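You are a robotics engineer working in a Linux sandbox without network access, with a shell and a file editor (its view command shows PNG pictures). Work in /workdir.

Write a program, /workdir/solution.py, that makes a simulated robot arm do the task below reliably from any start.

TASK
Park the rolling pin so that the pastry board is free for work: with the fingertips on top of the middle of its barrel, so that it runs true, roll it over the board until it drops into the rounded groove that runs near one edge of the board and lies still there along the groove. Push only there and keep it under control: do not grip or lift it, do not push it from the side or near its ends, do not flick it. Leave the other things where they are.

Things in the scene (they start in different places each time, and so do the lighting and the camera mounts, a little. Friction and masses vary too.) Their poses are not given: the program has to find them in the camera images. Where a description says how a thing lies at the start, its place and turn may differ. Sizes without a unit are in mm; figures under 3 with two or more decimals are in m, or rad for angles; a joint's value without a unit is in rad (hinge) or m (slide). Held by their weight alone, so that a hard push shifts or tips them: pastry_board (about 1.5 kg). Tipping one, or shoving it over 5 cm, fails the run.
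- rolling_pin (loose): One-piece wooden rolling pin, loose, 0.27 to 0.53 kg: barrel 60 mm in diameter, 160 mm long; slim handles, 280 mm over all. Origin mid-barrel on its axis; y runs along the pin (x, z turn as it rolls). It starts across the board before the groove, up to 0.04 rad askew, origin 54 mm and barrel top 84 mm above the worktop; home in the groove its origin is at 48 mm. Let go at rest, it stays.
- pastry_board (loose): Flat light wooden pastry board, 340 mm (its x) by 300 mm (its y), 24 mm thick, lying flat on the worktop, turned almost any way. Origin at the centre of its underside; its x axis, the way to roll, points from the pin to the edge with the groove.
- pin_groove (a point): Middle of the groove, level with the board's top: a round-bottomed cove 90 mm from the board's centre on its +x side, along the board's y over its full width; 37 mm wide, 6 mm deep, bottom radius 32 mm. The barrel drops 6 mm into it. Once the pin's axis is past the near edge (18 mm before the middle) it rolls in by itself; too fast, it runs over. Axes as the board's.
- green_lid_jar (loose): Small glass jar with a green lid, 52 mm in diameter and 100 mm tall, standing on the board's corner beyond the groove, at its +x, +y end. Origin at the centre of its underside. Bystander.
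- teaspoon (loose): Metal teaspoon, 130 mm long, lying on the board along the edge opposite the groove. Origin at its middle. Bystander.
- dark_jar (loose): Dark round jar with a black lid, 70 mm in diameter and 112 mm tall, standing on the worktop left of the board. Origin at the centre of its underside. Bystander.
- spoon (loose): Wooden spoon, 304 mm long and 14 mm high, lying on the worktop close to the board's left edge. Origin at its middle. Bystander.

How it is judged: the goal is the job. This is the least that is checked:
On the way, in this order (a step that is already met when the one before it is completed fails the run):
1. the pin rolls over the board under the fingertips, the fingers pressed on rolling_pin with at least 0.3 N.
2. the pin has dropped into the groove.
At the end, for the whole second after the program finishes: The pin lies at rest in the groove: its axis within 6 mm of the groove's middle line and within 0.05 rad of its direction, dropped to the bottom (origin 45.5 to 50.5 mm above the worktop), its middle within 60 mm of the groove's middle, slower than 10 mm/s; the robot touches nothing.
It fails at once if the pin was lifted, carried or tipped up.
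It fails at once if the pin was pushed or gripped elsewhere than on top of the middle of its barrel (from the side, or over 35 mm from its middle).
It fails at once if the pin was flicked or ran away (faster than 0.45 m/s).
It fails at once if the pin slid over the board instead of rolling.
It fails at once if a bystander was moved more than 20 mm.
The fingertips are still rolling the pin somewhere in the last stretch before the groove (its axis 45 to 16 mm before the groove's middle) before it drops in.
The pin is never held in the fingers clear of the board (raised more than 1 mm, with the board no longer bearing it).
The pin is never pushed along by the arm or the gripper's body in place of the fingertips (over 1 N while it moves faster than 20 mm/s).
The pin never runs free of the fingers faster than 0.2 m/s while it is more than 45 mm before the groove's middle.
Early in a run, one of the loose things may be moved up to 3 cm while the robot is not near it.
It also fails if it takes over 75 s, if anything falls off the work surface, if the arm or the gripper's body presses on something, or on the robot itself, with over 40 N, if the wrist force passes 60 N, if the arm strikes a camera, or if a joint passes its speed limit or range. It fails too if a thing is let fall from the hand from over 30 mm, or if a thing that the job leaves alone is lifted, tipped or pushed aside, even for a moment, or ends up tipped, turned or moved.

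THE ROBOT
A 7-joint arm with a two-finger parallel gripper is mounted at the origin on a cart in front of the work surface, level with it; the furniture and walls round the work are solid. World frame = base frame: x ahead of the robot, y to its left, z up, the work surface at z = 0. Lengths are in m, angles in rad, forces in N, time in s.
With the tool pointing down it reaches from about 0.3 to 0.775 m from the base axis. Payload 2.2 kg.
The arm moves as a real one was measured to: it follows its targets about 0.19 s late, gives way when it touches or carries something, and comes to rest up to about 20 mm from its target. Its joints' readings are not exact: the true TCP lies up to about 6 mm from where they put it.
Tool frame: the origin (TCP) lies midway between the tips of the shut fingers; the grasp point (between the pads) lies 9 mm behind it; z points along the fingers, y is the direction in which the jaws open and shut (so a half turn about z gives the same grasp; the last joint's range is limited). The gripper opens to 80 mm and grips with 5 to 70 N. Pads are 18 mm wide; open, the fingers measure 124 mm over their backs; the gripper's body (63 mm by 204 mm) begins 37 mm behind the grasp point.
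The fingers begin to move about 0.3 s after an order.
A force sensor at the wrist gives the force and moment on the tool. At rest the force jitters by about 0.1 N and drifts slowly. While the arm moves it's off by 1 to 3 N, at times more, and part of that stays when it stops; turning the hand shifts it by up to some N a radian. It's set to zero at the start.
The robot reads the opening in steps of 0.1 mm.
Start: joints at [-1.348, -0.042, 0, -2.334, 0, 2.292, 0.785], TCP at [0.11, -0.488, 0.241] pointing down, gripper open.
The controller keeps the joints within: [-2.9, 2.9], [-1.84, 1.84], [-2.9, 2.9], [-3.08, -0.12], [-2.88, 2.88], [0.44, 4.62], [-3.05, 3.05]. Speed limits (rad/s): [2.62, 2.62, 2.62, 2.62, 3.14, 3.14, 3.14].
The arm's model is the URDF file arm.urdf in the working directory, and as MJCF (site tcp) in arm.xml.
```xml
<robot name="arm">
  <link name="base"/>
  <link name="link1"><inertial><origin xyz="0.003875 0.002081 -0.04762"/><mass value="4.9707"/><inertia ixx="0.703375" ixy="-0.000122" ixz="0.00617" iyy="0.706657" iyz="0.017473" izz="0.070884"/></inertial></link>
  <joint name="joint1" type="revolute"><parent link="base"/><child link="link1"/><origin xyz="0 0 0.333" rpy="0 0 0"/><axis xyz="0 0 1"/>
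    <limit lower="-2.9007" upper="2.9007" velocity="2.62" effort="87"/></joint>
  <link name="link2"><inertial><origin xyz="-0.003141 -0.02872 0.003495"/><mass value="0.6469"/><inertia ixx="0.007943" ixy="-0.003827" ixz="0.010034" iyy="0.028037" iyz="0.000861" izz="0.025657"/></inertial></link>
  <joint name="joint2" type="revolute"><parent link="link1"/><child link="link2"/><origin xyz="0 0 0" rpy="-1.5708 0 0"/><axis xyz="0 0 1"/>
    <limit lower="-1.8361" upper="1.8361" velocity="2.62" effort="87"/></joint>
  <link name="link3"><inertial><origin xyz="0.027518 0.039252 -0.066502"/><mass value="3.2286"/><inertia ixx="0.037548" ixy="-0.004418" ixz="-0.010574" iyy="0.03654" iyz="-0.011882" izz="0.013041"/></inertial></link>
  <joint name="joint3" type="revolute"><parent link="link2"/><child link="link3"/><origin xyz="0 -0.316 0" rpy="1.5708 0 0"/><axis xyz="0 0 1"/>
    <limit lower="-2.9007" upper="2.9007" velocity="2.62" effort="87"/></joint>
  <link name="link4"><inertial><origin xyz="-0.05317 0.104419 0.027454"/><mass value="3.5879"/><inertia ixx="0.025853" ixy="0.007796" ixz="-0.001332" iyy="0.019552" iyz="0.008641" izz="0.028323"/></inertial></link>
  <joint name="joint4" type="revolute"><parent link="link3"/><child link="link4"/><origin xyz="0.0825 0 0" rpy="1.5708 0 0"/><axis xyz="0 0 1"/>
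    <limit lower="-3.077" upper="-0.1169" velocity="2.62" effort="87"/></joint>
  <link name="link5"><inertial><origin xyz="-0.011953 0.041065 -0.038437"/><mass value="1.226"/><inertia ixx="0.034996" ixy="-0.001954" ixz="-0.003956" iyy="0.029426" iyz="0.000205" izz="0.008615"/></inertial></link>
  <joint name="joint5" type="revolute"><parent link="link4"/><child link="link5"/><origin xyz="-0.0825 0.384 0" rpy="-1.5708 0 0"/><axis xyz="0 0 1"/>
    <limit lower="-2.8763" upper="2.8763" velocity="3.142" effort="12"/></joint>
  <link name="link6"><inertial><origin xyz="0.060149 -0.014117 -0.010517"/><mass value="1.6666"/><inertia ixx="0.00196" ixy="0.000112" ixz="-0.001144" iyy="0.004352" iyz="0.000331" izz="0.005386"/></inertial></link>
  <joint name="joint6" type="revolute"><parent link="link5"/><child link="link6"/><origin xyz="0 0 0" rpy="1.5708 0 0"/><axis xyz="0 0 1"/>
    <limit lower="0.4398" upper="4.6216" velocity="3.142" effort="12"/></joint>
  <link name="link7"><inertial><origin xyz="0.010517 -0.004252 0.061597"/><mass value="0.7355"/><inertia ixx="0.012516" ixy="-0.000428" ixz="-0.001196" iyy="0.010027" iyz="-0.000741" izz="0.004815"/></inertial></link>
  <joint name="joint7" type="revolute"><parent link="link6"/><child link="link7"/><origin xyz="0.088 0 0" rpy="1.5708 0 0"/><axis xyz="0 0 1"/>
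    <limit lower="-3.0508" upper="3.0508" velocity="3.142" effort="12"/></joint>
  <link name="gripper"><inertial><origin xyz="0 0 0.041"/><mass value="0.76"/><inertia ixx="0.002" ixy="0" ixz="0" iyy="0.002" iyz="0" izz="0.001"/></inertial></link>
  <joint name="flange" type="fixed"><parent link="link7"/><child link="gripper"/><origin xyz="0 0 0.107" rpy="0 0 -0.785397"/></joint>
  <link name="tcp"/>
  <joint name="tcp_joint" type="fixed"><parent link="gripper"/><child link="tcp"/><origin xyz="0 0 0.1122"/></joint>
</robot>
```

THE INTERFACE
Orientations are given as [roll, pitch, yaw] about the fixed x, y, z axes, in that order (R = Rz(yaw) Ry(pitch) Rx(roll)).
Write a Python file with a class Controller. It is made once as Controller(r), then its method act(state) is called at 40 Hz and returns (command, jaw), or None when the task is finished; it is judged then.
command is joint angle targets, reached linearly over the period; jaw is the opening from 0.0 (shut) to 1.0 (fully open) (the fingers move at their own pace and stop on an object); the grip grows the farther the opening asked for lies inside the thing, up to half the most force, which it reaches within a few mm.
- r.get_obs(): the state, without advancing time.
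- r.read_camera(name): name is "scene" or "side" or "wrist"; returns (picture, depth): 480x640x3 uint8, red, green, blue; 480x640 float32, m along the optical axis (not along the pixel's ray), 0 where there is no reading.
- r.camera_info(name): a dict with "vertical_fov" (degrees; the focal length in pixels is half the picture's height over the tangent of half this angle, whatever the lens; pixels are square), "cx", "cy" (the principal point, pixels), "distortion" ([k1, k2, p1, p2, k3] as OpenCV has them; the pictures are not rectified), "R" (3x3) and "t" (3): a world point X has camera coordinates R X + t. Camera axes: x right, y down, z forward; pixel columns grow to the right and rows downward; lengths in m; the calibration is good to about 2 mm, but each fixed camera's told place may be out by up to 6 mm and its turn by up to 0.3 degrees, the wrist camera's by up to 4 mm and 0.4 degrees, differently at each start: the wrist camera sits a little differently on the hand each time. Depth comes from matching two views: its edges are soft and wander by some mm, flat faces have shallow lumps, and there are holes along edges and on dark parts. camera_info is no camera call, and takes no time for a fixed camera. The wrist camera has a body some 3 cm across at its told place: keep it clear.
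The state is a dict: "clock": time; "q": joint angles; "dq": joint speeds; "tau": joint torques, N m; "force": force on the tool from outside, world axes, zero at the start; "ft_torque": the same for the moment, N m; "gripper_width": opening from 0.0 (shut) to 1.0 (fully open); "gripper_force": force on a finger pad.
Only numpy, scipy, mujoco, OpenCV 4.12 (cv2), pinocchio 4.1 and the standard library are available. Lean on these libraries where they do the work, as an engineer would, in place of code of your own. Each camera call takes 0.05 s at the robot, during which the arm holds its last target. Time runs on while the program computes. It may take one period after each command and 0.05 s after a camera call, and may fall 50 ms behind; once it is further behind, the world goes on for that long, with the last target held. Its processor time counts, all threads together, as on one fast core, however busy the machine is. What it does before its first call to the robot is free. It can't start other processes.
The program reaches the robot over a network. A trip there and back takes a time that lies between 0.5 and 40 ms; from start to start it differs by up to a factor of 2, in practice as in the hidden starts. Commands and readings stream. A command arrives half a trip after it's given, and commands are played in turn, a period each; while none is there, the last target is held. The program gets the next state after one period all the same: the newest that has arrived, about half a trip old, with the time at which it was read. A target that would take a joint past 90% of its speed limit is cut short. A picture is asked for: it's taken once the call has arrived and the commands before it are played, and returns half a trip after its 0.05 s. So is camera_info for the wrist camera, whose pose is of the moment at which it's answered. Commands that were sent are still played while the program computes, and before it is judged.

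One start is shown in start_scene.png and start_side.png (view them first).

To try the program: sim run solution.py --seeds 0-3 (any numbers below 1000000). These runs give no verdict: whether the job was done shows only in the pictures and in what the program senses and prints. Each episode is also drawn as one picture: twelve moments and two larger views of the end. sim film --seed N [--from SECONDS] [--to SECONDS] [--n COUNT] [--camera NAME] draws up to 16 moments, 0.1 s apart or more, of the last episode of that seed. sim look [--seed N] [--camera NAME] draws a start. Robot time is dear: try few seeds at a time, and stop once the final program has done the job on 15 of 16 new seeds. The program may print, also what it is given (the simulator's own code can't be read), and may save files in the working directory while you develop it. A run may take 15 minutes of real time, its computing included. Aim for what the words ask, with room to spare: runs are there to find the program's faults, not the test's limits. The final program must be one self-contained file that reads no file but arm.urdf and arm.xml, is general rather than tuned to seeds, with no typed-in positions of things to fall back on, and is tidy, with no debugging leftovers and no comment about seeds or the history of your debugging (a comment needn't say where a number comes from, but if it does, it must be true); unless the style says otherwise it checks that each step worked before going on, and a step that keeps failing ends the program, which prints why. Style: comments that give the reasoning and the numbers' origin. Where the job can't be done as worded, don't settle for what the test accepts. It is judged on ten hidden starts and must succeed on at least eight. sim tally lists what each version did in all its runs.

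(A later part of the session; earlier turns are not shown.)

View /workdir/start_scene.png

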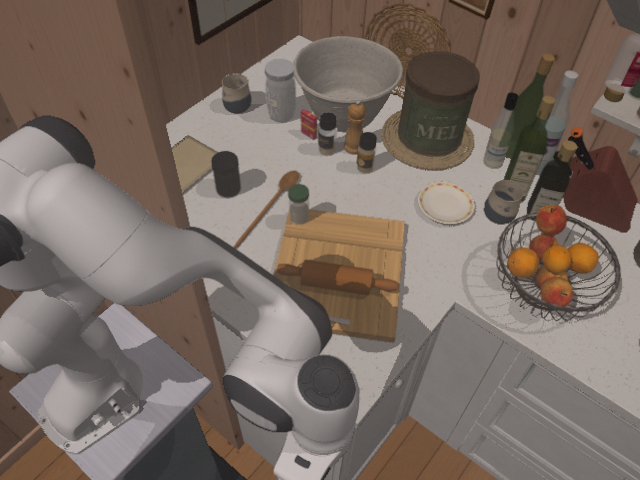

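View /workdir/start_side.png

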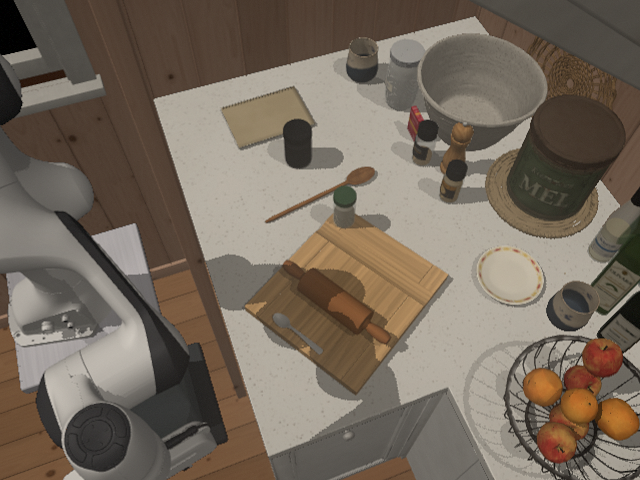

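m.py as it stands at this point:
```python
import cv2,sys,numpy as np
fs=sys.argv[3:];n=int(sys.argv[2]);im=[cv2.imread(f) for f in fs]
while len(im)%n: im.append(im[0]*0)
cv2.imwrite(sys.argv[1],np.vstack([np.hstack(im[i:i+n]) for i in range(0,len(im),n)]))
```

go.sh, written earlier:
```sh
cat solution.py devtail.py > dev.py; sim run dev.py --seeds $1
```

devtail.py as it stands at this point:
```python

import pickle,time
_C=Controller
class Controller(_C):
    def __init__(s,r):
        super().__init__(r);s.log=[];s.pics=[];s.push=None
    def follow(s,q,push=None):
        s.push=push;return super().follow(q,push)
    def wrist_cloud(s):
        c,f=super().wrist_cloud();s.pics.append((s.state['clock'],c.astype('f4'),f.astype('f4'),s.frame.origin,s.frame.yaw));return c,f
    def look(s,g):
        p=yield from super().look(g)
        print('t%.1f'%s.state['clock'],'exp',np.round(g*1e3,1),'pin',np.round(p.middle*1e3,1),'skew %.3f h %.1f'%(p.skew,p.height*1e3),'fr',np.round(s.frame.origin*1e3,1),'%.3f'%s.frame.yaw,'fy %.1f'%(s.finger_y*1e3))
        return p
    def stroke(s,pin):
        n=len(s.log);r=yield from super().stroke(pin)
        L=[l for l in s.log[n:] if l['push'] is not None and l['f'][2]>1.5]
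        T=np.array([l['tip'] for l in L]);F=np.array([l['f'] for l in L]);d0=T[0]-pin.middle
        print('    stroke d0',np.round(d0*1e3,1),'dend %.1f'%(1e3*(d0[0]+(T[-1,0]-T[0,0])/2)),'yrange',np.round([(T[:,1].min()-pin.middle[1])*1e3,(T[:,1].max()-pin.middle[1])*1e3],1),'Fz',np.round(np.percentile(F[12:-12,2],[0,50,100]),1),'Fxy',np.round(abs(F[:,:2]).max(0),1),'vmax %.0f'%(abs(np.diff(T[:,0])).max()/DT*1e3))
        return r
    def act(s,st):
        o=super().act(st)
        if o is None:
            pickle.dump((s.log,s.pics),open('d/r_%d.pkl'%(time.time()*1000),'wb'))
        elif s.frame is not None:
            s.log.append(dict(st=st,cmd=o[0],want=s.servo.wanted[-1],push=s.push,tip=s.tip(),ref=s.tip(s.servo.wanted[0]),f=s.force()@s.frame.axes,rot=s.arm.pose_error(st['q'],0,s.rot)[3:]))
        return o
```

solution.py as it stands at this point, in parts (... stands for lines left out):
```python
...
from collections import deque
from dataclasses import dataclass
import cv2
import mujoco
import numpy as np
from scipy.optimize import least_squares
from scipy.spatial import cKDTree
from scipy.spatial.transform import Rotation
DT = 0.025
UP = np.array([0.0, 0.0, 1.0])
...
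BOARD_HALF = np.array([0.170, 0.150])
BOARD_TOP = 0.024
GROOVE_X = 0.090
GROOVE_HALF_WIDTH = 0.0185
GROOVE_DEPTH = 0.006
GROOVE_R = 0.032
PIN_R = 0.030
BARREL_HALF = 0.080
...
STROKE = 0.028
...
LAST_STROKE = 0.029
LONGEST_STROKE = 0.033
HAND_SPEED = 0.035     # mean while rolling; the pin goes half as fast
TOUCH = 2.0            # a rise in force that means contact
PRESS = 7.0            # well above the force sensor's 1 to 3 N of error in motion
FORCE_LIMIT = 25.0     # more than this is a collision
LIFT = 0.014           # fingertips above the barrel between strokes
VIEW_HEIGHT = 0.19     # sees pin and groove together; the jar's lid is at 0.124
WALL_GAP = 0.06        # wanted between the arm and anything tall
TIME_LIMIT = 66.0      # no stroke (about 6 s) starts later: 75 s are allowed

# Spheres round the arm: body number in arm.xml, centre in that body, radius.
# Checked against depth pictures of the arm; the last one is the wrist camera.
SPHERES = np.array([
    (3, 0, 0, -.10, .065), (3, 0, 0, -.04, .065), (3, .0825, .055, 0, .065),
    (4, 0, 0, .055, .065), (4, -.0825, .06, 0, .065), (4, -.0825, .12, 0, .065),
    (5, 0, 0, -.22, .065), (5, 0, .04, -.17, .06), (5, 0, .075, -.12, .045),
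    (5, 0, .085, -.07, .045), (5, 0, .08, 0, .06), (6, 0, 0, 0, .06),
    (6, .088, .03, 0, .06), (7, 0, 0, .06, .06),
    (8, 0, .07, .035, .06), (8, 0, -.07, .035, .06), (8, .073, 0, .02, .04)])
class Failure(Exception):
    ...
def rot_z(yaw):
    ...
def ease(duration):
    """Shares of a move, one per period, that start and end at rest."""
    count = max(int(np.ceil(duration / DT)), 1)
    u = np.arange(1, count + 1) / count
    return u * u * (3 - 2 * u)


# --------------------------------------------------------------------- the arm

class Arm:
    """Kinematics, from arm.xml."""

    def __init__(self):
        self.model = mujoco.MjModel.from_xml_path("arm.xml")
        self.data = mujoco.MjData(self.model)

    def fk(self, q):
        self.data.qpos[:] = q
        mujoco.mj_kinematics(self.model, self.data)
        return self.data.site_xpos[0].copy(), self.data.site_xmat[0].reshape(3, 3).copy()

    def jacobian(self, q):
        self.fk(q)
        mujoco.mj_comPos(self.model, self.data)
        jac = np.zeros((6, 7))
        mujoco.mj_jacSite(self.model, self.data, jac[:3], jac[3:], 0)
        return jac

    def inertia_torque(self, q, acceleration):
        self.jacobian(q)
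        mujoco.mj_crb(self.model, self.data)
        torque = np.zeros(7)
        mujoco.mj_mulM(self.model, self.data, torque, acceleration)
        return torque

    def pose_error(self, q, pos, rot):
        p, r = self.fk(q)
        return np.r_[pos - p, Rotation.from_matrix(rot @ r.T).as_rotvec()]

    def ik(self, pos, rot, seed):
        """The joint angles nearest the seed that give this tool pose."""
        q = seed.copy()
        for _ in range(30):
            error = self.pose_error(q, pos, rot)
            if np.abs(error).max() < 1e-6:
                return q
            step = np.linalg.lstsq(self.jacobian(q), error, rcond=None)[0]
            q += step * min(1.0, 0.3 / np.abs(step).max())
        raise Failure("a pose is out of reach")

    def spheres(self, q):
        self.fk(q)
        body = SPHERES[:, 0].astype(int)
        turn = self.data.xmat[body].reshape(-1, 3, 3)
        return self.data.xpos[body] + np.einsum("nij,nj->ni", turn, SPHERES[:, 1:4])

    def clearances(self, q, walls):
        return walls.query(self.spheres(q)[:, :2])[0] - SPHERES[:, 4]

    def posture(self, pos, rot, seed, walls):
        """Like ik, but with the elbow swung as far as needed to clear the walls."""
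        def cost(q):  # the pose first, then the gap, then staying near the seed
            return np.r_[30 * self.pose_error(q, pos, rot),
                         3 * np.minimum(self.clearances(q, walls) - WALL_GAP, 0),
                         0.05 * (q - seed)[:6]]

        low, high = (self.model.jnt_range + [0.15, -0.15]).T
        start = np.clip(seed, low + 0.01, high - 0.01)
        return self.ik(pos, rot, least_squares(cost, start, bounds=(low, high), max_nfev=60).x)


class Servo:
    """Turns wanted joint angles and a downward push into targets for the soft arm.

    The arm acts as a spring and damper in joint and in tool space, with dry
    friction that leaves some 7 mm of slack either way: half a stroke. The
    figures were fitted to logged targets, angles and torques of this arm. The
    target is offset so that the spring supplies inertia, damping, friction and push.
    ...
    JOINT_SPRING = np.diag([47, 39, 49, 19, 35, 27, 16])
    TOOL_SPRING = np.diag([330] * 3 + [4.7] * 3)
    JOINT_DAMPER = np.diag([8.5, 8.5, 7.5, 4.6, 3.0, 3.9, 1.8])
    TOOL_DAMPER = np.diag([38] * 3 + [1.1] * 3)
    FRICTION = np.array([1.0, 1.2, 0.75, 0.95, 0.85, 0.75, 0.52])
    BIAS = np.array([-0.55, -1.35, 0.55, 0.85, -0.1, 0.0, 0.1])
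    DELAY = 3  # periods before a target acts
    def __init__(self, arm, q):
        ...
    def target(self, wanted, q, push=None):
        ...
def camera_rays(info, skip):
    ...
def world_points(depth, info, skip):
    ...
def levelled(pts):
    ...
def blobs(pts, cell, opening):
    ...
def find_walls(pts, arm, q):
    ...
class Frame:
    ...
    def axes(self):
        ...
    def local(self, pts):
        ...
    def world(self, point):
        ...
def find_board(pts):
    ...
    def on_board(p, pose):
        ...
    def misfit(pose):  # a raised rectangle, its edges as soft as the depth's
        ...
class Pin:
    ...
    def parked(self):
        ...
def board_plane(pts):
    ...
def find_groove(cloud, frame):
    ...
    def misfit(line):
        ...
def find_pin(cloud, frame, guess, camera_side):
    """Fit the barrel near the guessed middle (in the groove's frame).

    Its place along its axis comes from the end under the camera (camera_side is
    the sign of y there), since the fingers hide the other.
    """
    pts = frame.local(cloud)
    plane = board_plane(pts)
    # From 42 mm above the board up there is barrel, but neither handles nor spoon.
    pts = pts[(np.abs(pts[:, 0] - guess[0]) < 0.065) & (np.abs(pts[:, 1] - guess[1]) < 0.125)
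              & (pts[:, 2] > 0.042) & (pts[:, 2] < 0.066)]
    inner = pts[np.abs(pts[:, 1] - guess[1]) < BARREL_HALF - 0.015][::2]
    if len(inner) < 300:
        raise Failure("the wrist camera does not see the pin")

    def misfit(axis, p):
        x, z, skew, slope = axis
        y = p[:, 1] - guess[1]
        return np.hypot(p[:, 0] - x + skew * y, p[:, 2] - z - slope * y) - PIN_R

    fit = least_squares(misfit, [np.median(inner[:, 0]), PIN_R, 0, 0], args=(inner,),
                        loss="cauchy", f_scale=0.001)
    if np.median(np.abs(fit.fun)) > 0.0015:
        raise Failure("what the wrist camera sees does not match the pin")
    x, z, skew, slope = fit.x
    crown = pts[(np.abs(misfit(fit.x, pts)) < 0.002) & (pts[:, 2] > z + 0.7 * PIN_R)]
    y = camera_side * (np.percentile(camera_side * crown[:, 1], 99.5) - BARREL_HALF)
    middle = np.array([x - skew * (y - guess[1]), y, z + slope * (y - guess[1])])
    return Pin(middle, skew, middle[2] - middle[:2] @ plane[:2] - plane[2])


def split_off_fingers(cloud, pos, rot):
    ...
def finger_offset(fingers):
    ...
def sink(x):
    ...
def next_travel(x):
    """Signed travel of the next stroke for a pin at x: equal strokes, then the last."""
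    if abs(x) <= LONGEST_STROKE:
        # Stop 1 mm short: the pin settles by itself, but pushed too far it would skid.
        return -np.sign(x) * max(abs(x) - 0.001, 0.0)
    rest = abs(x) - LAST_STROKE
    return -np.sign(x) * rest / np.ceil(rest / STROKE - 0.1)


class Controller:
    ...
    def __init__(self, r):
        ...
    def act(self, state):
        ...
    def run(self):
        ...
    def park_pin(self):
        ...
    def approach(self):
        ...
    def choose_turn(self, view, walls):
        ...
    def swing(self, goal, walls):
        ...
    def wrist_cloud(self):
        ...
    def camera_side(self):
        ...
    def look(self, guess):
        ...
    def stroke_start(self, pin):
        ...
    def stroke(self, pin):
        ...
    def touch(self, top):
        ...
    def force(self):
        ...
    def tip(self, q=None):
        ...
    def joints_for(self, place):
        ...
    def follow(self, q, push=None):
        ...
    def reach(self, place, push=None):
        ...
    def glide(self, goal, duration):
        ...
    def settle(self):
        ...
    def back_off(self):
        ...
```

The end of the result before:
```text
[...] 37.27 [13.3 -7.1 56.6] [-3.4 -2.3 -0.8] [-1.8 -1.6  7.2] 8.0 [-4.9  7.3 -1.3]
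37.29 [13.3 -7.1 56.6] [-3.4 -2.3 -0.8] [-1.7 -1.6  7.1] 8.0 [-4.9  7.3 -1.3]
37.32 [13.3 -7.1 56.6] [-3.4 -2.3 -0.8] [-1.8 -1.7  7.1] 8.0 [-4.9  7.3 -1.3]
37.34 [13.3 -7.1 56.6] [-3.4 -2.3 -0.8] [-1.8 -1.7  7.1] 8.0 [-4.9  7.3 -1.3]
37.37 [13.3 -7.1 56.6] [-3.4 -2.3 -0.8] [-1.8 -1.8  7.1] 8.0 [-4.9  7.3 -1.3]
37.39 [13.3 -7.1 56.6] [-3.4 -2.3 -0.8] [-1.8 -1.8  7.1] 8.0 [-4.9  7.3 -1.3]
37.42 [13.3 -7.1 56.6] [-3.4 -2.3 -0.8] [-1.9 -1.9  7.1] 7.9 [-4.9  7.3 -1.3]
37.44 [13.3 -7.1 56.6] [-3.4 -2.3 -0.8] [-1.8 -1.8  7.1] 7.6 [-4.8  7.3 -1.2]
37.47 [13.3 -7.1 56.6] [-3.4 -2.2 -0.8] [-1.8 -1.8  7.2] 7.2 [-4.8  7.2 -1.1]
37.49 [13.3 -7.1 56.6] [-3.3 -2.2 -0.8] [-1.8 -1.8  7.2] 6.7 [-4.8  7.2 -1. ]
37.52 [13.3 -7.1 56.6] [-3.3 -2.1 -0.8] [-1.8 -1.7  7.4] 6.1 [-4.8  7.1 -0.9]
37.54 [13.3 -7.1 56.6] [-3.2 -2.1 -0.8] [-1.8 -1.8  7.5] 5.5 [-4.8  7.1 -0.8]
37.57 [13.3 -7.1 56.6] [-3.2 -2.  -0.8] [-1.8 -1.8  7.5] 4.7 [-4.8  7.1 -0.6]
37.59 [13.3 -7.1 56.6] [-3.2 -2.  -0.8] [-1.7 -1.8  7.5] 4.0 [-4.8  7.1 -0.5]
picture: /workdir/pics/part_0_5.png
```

```bash
cd /workdir; python - <<'E'
s=open('solution.py').read()
def rep(a,b):
    global s
    assert s.count(a)==1,a
    s=s.replace(a,b)
rep('''        # Stop 1 mm short: the pin settles by itself, but pushed too far it would skid.
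        return -np.sign(x) * max(abs(x) - 0.001, 0.0)''','''        # Stop 3 mm short. The pin settles the rest by itself, often ahead of the
        # fingers, and pushed on once it is seated it would skid.
        return -np.sign(x) * max(abs(x) - 0.003, 0.0)''')
rep("TIME_LIMIT = 66.0","TIME_LIMIT = 64.0")
open('solution.py','w').write(s)
s=open('devtail.py').read()
rep("abs(np.diff(T[:,0])).max()/DT*1e3","abs(np.diff([l['tip'][0] for l in s.log[n:]])).max()/DT*1e3")
s+='''
_fb=find_board;_fp=find_pin;_first=[]
def find_board(p):
    f,w=_fb(p);_first[:]=[f,w];return f,w
def find_pin(c,f,g,side):
    p=_fp(c,f,g,side)
    if _first:
        print('survey error: groove',np.round(f.local(_first[0].origin)*1e3),'%.3f'%(_first[0].yaw-f.yaw),'pin',np.round((g-p.middle)*1e3),'camside',side);_first.clear()
    return p
'''
open('devtail.py','w').write(s)
E
sh go.sh 10-15 | cut -c1-150
```

```text
seed 10: ran (34.51 s, 0.33 s of it while the program computed)
  peaks (forces smoothed over 0.04 s; joint_speed as a share of its limit): {'wrist_N': 9.33, 'joint_speed': 0.28}
  printed:
    survey error: groove [ 6. -0. -1.] -0.012 pin [ 8.  1. -2.] camside -1.0
    t4.5 exp [-118.7   -4.7   30.2] pin [-119.2   -3.1   30.6] skew 0.028 h 30.1 fr [ 470.5 -218.3   25.4] 2.583 fy -1.7
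        stroke d0 [-10.8   0.2  31.6] dend 11.5 yrange [0.2 0.5] Fz [2.  6.9 9.7] Fxy [1.3 1.3] vmax 60
    t9.9 exp [-96.5  -2.9  30.6] pin [-96.8  -3.1  30.4] skew 0.028 h 30.1 fr [ 470.5 -218.3   25.4] 2.583 fy -1.7
        stroke d0 [-10.4   0.7  31.5] dend 11.9 yrange [0.7 1. ] Fz [2.2 6.8 9.4] Fxy [0.8 0.9] vmax 59
    t15.3 exp [-74.   -2.6  30.4] pin [-74.1  -3.   30.3] skew 0.029 h 30.1 fr [ 471.  -218.7   25.4] 2.583 fy -1.7
        stroke d0 [-10.2   0.5  31.4] dend 11.8 yrange [0.4 0.9] Fz [1.7 7.  9.5] Fxy [1.1 1.5] vmax 59
    t20.7 exp [-51.4  -2.6  30.3] pin [-52.1  -3.1  30.1] skew 0.030 h 30.1 fr [ 471.  -218.7   25.4] 2.583 fy -1.7
        stroke d0 [-10.5   0.5  31.4] dend 12.1 yrange [0.5 1. ] Fz [1.6 6.8 9.3] Fxy [0.8 1.8] vmax 58
    t26.1 exp [-28.8  -2.6  30.1] pin [-29.4  -2.8  30. ] skew 0.029 h 30.0 fr [ 471.  -218.7   25.4] 2.583 fy -1.7
        stroke d0 [-12.1   0.6  31.4] dend 14.0 yrange [0.3 1. ] Fz [1.6 7.1 9.4] Fxy [3.  0.9] vmax 61
    t31.7 exp [-2.6 -2.4 25.4] pin [-0.1 -2.6 23.7] skew 0.003 h 24.0 fr [ 471.  -218.7   25.4] 2.583 fy -1.7
    t33.0 exp [-0.1 -2.6 23.7] pin [ 0.3 -2.6 23.8] skew 0.002 h 24.0 fr [ 471.  -218.7   25.4] 2.583 fy -1.7
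    Parked: 0.3 mm from the groove's middle line, 0.002 rad askew, axis 24.0 mm above the board.
seed 11: ran (40.69 s, 0.35 s of it while the program computed)
  peaks (forces smoothed over 0.04 s; joint_speed as a share of its limit): {'wrist_N': 9.82, 'joint_speed': 0.34}
  printed:
    survey error: groove [ 4. -0. -2.] -0.033 pin [ 1.  7. -3.] camside -1.0
    t4.4 exp [-154.7   24.9   31.3] pin [-154.9   26.7   30.8] skew -0.026 h 29.8 fr [ 513.6 -137.5   25.8] 1.953 fy 1.5
        stroke d0 [-12.4   0.6  30.7] dend 12.5 yrange [-1.8  0.8] Fz [2.1 6.9 9.4] Fxy [0.6 1.3] vmax 57
    t10.0 exp [-129.7   25.8   30.8] pin [-129.8   25.7   30.5] skew -0.028 h 29.9 fr [ 513.6 -137.5   25.8] 1.953 fy 1.5
        stroke d0 [-12.    1.   30.7] dend 12.8 yrange [-1.6  1.1] Fz [1.9 6.5 9.2] Fxy [0.9 1.3] vmax 55
    t15.6 exp [-104.6   24.9   30.5] pin [-104.8   24.3   30.3] skew -0.026 h 30.0 fr [ 513.6 -137.5   25.8] 1.953 fy 1.5
        stroke d0 [-12.1   1.1  30.7] dend 12.8 yrange [-1.7  1.2] Fz [1.7 7.2 8.5] Fxy [0.5 1.8] vmax 59
    t21.2 exp [-79.6  23.5  30.3] pin [-79.6  23.1  30.8] skew -0.028 h 30.0 fr [ 513.7 -137.7   25.1] 1.954 fy 1.5
        stroke d0 [-12.2   1.   30.7] dend 12.9 yrange [-1.8  1.1] Fz [2.5 7.  8.6] Fxy [0.5 1.5] vmax 59
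    t26.7 exp [-54.4  22.3  30.8] pin [-54.5  21.6  30.6] skew -0.029 h 30.0 fr [ 513.7 -137.7   25.1] 1.954 fy 1.5
        stroke d0 [-12.3   0.9  30.7] dend 13.0 yrange [-2.  1.] Fz [2.4 6.9 9.6] Fxy [0.5 2. ] vmax 59
    t32.3 exp [-29.   20.7  30.6] pin [-29.2  20.1  30.4] skew -0.029 h 29.9 fr [ 513.7 -137.7   25.1] 1.954 fy 1.5
        stroke d0 [-12.7   1.   30.7] dend 12.2 yrange [-1.4  1.1] Fz [1.8 6.7 9.5] Fxy [2.  2.2] vmax 69
    t37.9 exp [-4.2 19.7 26.8] pin [ 0.4 17.1 24.3] skew -0.003 h 23.9 fr [ 513.7 -137.7   25.1] 1.954 fy 1.5
    t39.2 exp [ 0.4 17.1 24.3] pin [ 0.4 17.7 24.5] skew 0.001 h 23.9 fr [ 513.7 -137.7   25.1] 1.954 fy 1.5
    Parked: 0.4 mm from the groove's middle line, 0.001 rad askew, axis 23.9 mm above the board.
seed 12: ran (37.22 s, 0.52 s of it while the program computed)
  peaks (forces smoothed over 0.04 s; joint_speed as a share of its limit): {'wrist_N': 9.69, 'joint_speed': 0.36}
  printed:
    survey error: groove [ 7. -0. -6.] -0.020 pin [ 7.  8. -6.] camside -1.0
    t4.7 exp [-134.8   -8.4   30.1] pin [-135.    -6.7   30.2] skew -0.030 h 29.8 fr [ 436.8 -193.1   29.8] 2.736 fy 0.8
        stroke d0 [-12.8   0.3  27.2] dend 13.4 yrange [-2.1  0.4] Fz [1.8 7.2 9.4] Fxy [0.9 1.2] vmax 58
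    t10.5 exp [-108.5   -7.8   30.2] pin [-109.    -8.5   30.1] skew -0.030 h 29.9 fr [ 436.8 -193.1   29.8] 2.736 fy 0.8
        stroke d0 [-12.3   0.2  26.9] dend 13.8 yrange [-2.2  0.4] Fz [1.7 7.2 9.1] Fxy [0.7 1. ] vmax 56
    t16.4 exp [-82.2  -9.6  30.1] pin [-82.2  -9.8  30. ] skew -0.029 h 29.9 fr [ 437.2 -193.3   29.4] 2.735 fy 0.8
        stroke d0 [-12.4   0.5  27.2] dend 13.9 yrange [-1.7  0.6] Fz [1.7 6.7 8.8] Fxy [0.7 1.5] vmax 54
    t22.4 exp [-55.3 -10.7  30. ] pin [-56.  -10.9  29.9] skew -0.032 h 29.9 fr [ 437.1 -193.2   29.2] 2.736 fy 0.8
        stroke d0 [-12.9   0.5  27.2] dend 14.0 yrange [-1.9  0.6] Fz [2.8 6.9 8.6] Fxy [0.8 1.6] vmax 57
    t28.4 exp [-28.6 -11.8  29.9] pin [-29.3 -12.3  29.7] skew -0.030 h 29.8 fr [ 437.1 -193.2   29.2] 2.736 fy 0.8
        stroke d0 [-12.8   0.5  27.2] dend 13.8 yrange [-1.3  0.6] Fz [1.6 7.5 9.5] Fxy [4.2 1. ] vmax 64
    t34.4 exp [ -2.1 -12.9  24.8] pin [ -0.1 -14.   23.5] skew 0.001 h 23.8 fr [ 437.1 -193.2   29.2] 2.736 fy 0.8
    t35.7 exp [ -0.1 -14.   23.5] pin [  0.3 -13.9  23.9] skew 0.001 h 23.8 fr [ 437.1 -193.2   29.2] 2.736 fy 0.8
    Parked: 0.3 mm from the groove's middle line, 0.001 rad askew, axis 23.8 mm above the board.
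seed 13: ran (43.88 s, 0.47 s of it while the program computed)
  peaks (forces smoothed over 0.04 s; joint_speed as a share of its limit): {'wrist_N': 10.26, 'joint_speed': 0.27}
  printed:
    survey error: groove [11. -0. -5.] -0.015 pin [16.  8. -7.] camside -1.0
    t5.4 exp [-161.4   19.1   31.2] pin [-160.6   21.3   30.4] skew -0.036 h 29.6 fr [ 472.6 -234.1   29.5] 3.162 fy 2.5
        stroke d0 [-12.5   0.1  27.9] dend 13.4 yrange [-2.8  0.2] Fz [ 2.6  6.7 10.2] Fxy [0.5 1.7] vmax 57
    t11.4 exp [-134.2   19.9   30.4] pin [-135.1   19.5   30.3] skew -0.035 h 29.7 fr [ 472.6 -234.1   29.5] 3.162 fy 2.5
        stroke d0 [-12.    0.4  27.7] dend 13.9 yrange [-2.6  0.5] Fz [2.1 6.9 9.9] Fxy [0.6 1.5] vmax 57
    t17.3 exp [-108.3   18.2   30.3] pin [-109.1   18.1   30.1] skew -0.035 h 29.8 fr [ 472.6 -234.1   29.5] 3.162 fy 2.5
        stroke d0 [-12.8   0.2  27.9] dend 13.7 yrange [-2.8  0.3] Fz [ 2.1  6.6 10. ] Fxy [0.8 2.2] vmax 57
    t23.2 exp [-82.3  16.7  30.1] pin [-83.6  16.8  30.5] skew -0.037 h 29.8 fr [ 472.  -234.2   28.9] 3.165 fy 2.5
        stroke d0 [-13.1   0.   27.8] dend 14.0 yrange [-2.8  0.1] Fz [ 1.6  6.8 10. ] Fxy [1.  2.1] vmax 58
    t29.2 exp [-56.2  15.4  30.5] pin [-56.8  15.1  30.3] skew -0.038 h 29.8 fr [ 472.  -234.2   29. ] 3.165 fy 2.5
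        stroke d0 [-13.5   0.   27.8] dend 14.2 yrange [-3.   0.1] Fz [ 1.9  7.1 10.2] Fxy [0.8 2.2] vmax 61
    t35.1 exp [-28.9  13.6  30.3] pin [-29.4  13.6  30.1] skew -0.038 h 29.8 fr [ 472.  -234.2   29. ] 3.165 fy 2.5
        stroke d0 [-12.9   0.1  27.9] dend 14.3 yrange [-1.9  0.2] Fz [ 2.2  6.8 10.1] Fxy [3.2 1.4] vmax 64
    t41.0 exp [-1.6 12.7 24.9] pin [ 0.2 11.9 24.1] skew 0.003 h 23.8 fr [ 472.  -234.2   29. ] 3.165 fy 2.5
    t42.3 exp [ 0.2 11.9 24.1] pin [-0.  11.6 24.4] skew 0.004 h 23.7 fr [ 472.  -234.2   29. ] 3.165 fy 2.5
    Parked: -0.0 mm from the groove's middle line, 0.004 rad askew, axis 23.7 mm above the board.
seed 14: ran (31.01 s, 0.33 s of it while the program computed)
  peaks (forces smoothed over 0.04 s; joint_speed as a share of its limit): {'wrist_N': 9.7, 'joint_speed': 0.28}
  printed:
    survey error: groove [-4.  0. -3.] -0.007 pin [-11.  -4.  -3.] camside 1.0
    t5.3 exp [-106.1   -3.1   30.1] pin [-105.8   -2.2   30.2] skew 0.017 h 30.3 fr [ 589.7 -222.6   27.3] -0.008 fy 1.9
        stroke d0 [-13.1  -0.   29.2] dend 13.1 yrange [-0.1  0.1] Fz [3.  7.5 9.9] Fxy [0.6 1.3] vmax 53
    t11.0 exp [-79.8  -2.1  30.2] pin [-79.7  -2.1  30.3] skew 0.016 h 30.3 fr [ 590.3 -222.6   27.5] -0.006 fy 1.9
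        stroke d0 [-13.1   0.2  29.1] dend 12.8 yrange [0.1 0.3] Fz [1.6 7.3 8.5] Fxy [0.5 1.6] vmax 53
    t16.8 exp [-54.1  -2.   30.3] pin [-53.3  -2.1  30.4] skew 0.016 h 30.2 fr [ 590.3 -222.6   27.5] -0.006 fy 1.9
        stroke d0 [-12.6   0.3  29.2] dend 12.4 yrange [0.2 0.4] Fz [1.9 7.1 9.9] Fxy [0.6 1.2] vmax 52
    t22.5 exp [-28.7  -1.9  30.4] pin [-27.8  -2.   30.6] skew 0.015 h 30.2 fr [ 590.3 -222.6   27.5] -0.006 fy 1.9
        stroke d0 [-13.2   0.3  29.1] dend 12.8 yrange [-0.2  0.5] Fz [3.3 7.4 8.5] Fxy [2.9 1.5] vmax 58
    t28.3 exp [-2.2 -1.8 25.8] pin [-0.6 -2.3 24.6] skew 0.003 h 24.2 fr [ 590.3 -222.6   27.5] -0.006 fy 1.9
    t29.6 exp [-0.6 -2.3 24.6] pin [-0.8 -2.  24.5] skew 0.003 h 24.1 fr [ 590.3 -222.6   27.5] -0.006 fy 1.9
    Parked: -0.8 mm from the groove's middle line, 0.003 rad askew, axis 24.1 mm above the board.
seed 15: ran (31.07 s, 0.37 s of it while the program computed)
  peaks (forces smoothed over 0.04 s; joint_speed as a share of its limit): {'wrist_N': 10.94, 'joint_speed': 0.35}
  printed:
    survey error: groove [ 2. -0. -6.] -0.017 pin [-5.  9. -6.] camside -1.0
    t4.5 exp [-112.6  -14.2   29.9] pin [-113.6  -13.6   30.3] skew -0.010 h 30.0 fr [ 545.  -114.1   30. ] 2.036 fy -2.7
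        stroke d0 [-13.9   0.8  27.3] dend 14.6 yrange [-1.5  1. ] Fz [ 2.   7.  10.2] Fxy [0.8 2.4] vmax 57
    t10.4 exp [-85.  -14.3  30.3] pin [-84.4 -14.5  30.1] skew -0.010 h 30.0 fr [ 545.4 -114.9   29.9] 2.036 fy -2.7
        stroke d0 [-13.3   0.7  27.3] dend 14.6 yrange [-1.4  0.9] Fz [ 2.2  7.3 10.2] Fxy [0.6 2. ] vmax 57
    t16.5 exp [-56.2 -15.2  30.1] pin [-56.9 -15.6  30. ] skew -0.009 h 30.0 fr [ 545.3 -114.7   29.9] 2.034 fy -2.7
        stroke d0 [-13.4   0.7  27.2] dend 14.6 yrange [-1.5  0.8] Fz [ 2.1  6.8 10.4] Fxy [0.5 2.6] vmax 57
    t22.5 exp [-28.6 -16.3  30. ] pin [-28.8 -16.7  29.8] skew -0.009 h 29.9 fr [ 545.3 -114.7   29.9] 2.034 fy -2.7
        stroke d0 [-12.5   0.7  27.2] dend 14.1 yrange [-1.5  0.9] Fz [ 2.3  7.1 10.6] Fxy [2.9 2.2] vmax 65
    t28.4 exp [ -1.7 -17.3  24.7] pin [ -0.  -18.2  23.6] skew 0.000 h 24.0 fr [ 545.3 -114.7   29.9] 2.034 fy -2.7
    t29.6 exp [ -0.  -18.2  23.6] pin [  0.4 -17.8  23.8] skew -0.001 h 23.9 fr [ 545.3 -114.7   29.9] 2.034 fy -2.7
    Parked: 0.4 mm from the groove's middle line, -0.001 rad askew, axis 23.9 mm above the board.
seed 10 drawn, picture: /workdir/pics/film_14_10.png
seed 11 drawn, picture: /workdir/pics/film_14_11.png
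seed 12 drawn, picture: /workdir/pics/film_14_12.png
seed 13 drawn, picture: /workdir/pics/film_14_13.png
seed 14 drawn, picture: /workdir/pics/film_14_14.png
seed 15 drawn, picture: /workdir/pics/film_14_15.png
6 run
```

```bash
cd /workdir; cat > off2.py <<'E'
from solution import *
import pickle,glob
for fn in sorted(glob.glob('d/r_*'))[-10:]:
    log,pics=pickle.load(open(fn,'rb'));t,c,f,o,yaw=pics[0];c=c.astype(float);F=Frame(o,yaw);G=find_groove(c,F)
    R=Arm().fk(log[-1]['st']['q'])[1];side=np.sign(R[:,0]@G.axes[:,1])
    L=G.local(c);k=(abs(L[:,2]-.057)<.005)&(abs(L[:,1])<.1)&(L[:,0]<0)&(L[:,0]>-.22);g=np.array([np.median(L[k,0]),0,.03]);P=find_pin(c,G,g,side);P=find_pin(c,G,P.middle,side)
    eg=[];ep=[];fails=0
    for a in np.arange(8)*np.pi/4:
        d=.038*np.array([np.cos(a),np.sin(a),0])
        try:
            H=find_groove(c,Frame(G.world(d+.004*UP),G.yaw+.08*np.sign(np.sin(3*a+1))));eg.append([G.local(H.origin)[0]*1e3,(H.yaw-G.yaw)*1e3])
            Q=find_pin(c,G,P.middle+d,side);ep.append((Q.middle-P.middle)*1e3)
        except Failure as e: fails+=1;print(a,e)
    free=np.array([l['f'] for l in log if l['push'] is None and l['tip'][2]>.066 and l['st']['clock']>6.5])
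    print(np.abs(eg).max(0).round(1),np.abs(ep).max(0).round(1),fails,'free force',abs(free).max(0).round(1))
E
OPENBLAS_NUM_THREADS=1 python off2.py; python m.py pics/m.png 2 pics/film_14_14.png pics/film_14_15.png
```

View /workdir/pics/m.png

```text
[0.  0.8] [0.1 0.  0. ] 0 free force [0.7 0.5 0.7]
[0.1 1.2] [0.1 0.  0. ] 0 free force [0.5 0.7 0.7]
[0.  1.9] [0.1 0.  0. ] 0 free force [0.7 0.7 0.8]
[0.1 2.9] [0.1 0.  0. ] 0 free force [0.6 0.5 0.9]
[0.1 4. ] [0.1 0.  0.1] 0 free force [0.7 0.5 0.8]
[0.1 1.9] [0.  0.  0.1] 0 free force [0.7 0.5 0.8]
[0.1 1.2] [0.1 0.  0.1] 0 free force [0.8 0.5 0.7]
[0.1 2.2] [0.2 0.  0. ] 0 free force [0.7 0.5 0.7]
[0.1 1. ] [0.1 0.  0. ] 0 free force [0.6 0.4 0.5]
[0.1 2.3] [0.  0.1 0.1] 0 free force [0.8 0.7 0.7]
```

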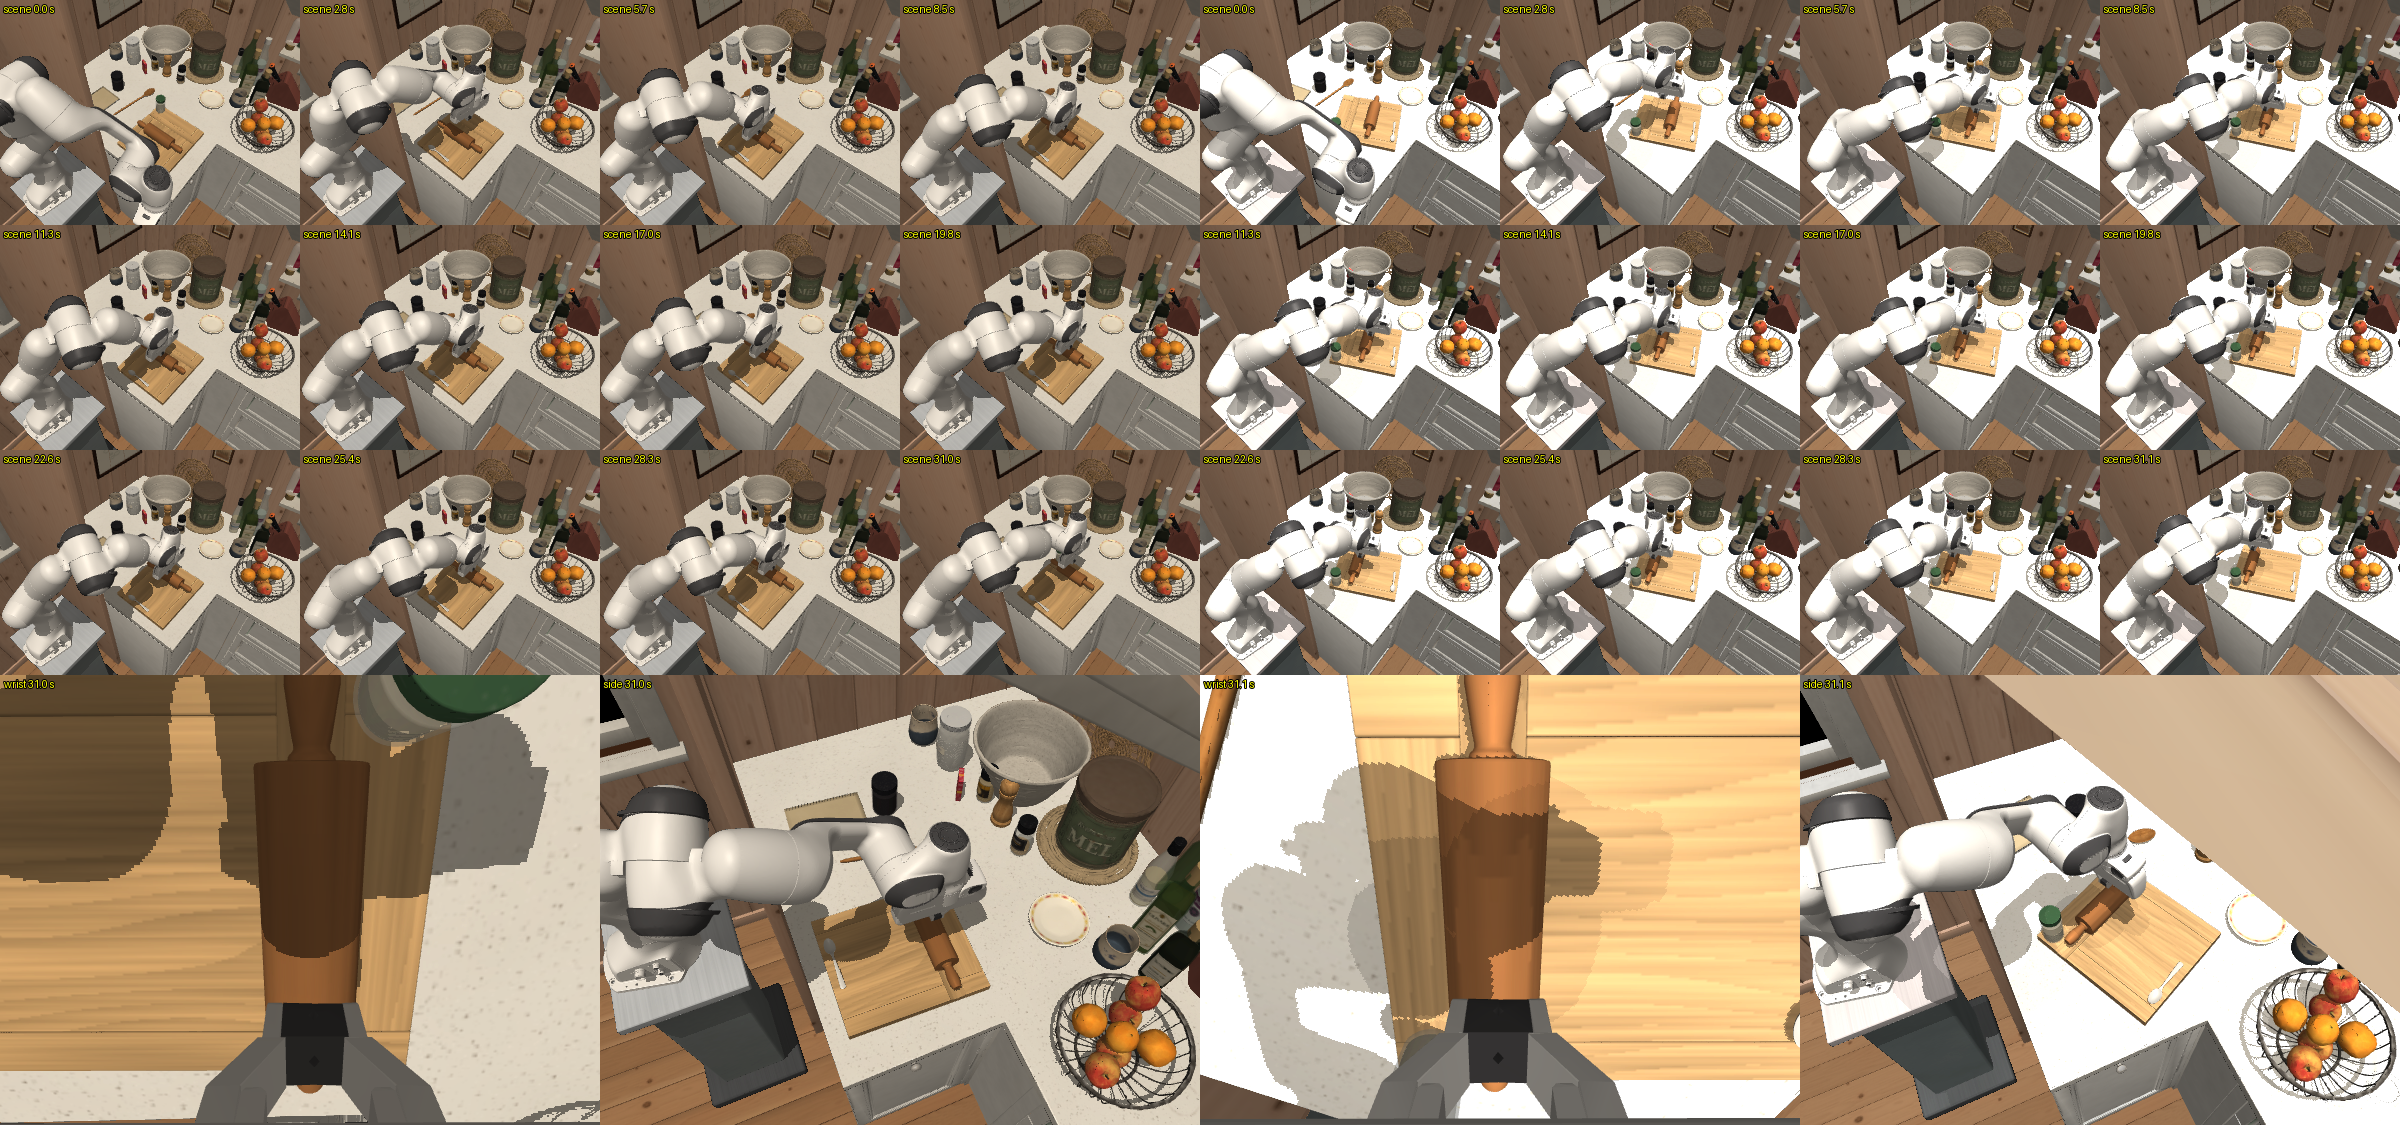

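```bash
cd /workdir; python - <<'E'
s=open('solution.py').read()
def rep(a,b):
    global s
    assert s.count(a)==1,a
    s=s.replace(a,b)
rep('''    crown = pts[(np.abs(misfit(fit.x, pts)) < 0.002) & (pts[:, 2] > z + 0.7 * PIN_R)]''','''    # A narrow strip along the top, which the jar beside the groove cannot reach into.
    crown = pts[(np.abs(misfit(fit.x, pts)) < 0.002) & (np.abs(pts[:, 0] - x) < 0.010)]''')
rep('''some 7 mm of slack either way: half a stroke. The
    figures were fitted to logged targets, angles and torques of this arm. The
    target is offset so that the spring supplies inertia, damping, friction and push.''','''some 7 mm of slack either way, too much for such short
    strokes. The figures were fitted to logged targets, angles and torques of
    this arm. The target is offset so that the spring supplies the torque for
    inertia, damping, friction and push; feedback takes up the rest.''')
open('solution.py','w').write(s)
E
OPENBLAS_NUM_THREADS=1 python off2.py; sim run solution.py --seeds 100-107
```

```text
[0.  0.8] [0. 0. 0.] 0 free force [0.7 0.5 0.7]
[0.1 1.2] [0.1 0.1 0. ] 0 free force [0.5 0.7 0.7]
[0.  1.9] [0.1 0.  0. ] 0 free force [0.7 0.7 0.8]
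[0.1 2.9] [0.1 0.  0. ] 0 free force [0.6 0.5 0.9]
[0.1 4. ] [0.1 0.  0. ] 0 free force [0.7 0.5 0.8]
[0.1 1.9] [0.  0.  0.1] 0 free force [0.7 0.5 0.8]
[0.1 1.2] [0.1 0.6 0.1] 0 free force [0.8 0.5 0.7]
[0.1 2.2] [0.2 0.  0. ] 0 free force [0.7 0.5 0.7]
[0.1 1. ] [0.1 0.  0. ] 0 free force [0.6 0.4 0.5]
[0.1 2.3] [0.  0.1 0.1] 0 free force [0.8 0.7 0.7]
seed 100: ran (25.32 s, 0.42 s of it while the program computed)
  peaks (forces smoothed over 0.04 s; joint_speed as a share of its limit): {'wrist_N': 10.68, 'joint_speed': 0.77}
  printed:
    Parked: 0.4 mm from the groove's middle line, 0.003 rad askew, axis 23.8 mm above the board.
seed 101: ran (36.3 s, 0.19 s of it while the program computed)
  peaks (forces smoothed over 0.04 s; joint_speed as a share of its limit): {'wrist_N': 10.26, 'joint_speed': 0.34}
  printed:
    Parked: -0.1 mm from the groove's middle line, 0.001 rad askew, axis 23.9 mm above the board.
seed 102: ran (30.25 s, 0.24 s of it while the program computed)
  peaks (forces smoothed over 0.04 s; joint_speed as a share of its limit): {'wrist_N': 10.24, 'joint_speed': 0.27}
  printed:
    Parked: 0.2 mm from the groove's middle line, -0.000 rad askew, axis 23.9 mm above the board.
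seed 103: ran (25.59 s, 0.17 s of it while the program computed)
  peaks (forces smoothed over 0.04 s; joint_speed as a share of its limit): {'wrist_N': 10.7, 'joint_speed': 0.28}
  printed:
    Parked: -0.6 mm from the groove's middle line, -0.001 rad askew, axis 23.9 mm above the board.
seed 104: ran (36.25 s, 0.27 s of it while the program computed)
  peaks (forces smoothed over 0.04 s; joint_speed as a share of its limit): {'wrist_N': 9.79, 'joint_speed': 0.35}
  printed:
    Parked: 0.1 mm from the groove's middle line, -0.003 rad askew, axis 24.0 mm above the board.
seed 105: ran (35.52 s, 0.25 s of it while the program computed)
  peaks (forces smoothed over 0.04 s; joint_speed as a share of its limit): {'wrist_N': 12.04, 'joint_speed': 0.35}
  printed:
    Parked: -0.5 mm from the groove's middle line, -0.002 rad askew, axis 24.1 mm above the board.
seed 106: ran (23.53 s, 0.26 s of it while the program computed)
  peaks (forces smoothed over 0.04 s; joint_speed as a share of its limit): {'wrist_N': 10.74, 'joint_speed': 0.29}
  printed:
    Parked: -0.0 mm from the groove's middle line, -0.004 rad askew, axis 24.1 mm above the board.
seed 107: ran (35.46 s, 0.18 s of it while the program computed)
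  peaks (forces smoothed over 0.04 s; joint_speed as a share of its limit): {'wrist_N': 10.11, 'joint_speed': 0.27}
  printed:
    Parked: -0.4 mm from the groove's middle line, -0.001 rad askew, axis 24.0 mm above the board.
seed 100 drawn, picture: /workdir/pics/film_22_100.png
seed 101 drawn, picture: /workdir/pics/film_22_101.png
seed 102 drawn, picture: /workdir/pics/film_22_102.png
seed 103 drawn, picture: /workdir/pics/film_22_103.png
seed 104 drawn, picture: /workdir/pics/film_22_104.png
seed 105 drawn, picture: /workdir/pics/film_22_105.png
seed 106 drawn, picture: /workdir/pics/film_22_106.png
seed 107 drawn, picture: /workdir/pics/film_22_107.png
8 run
```

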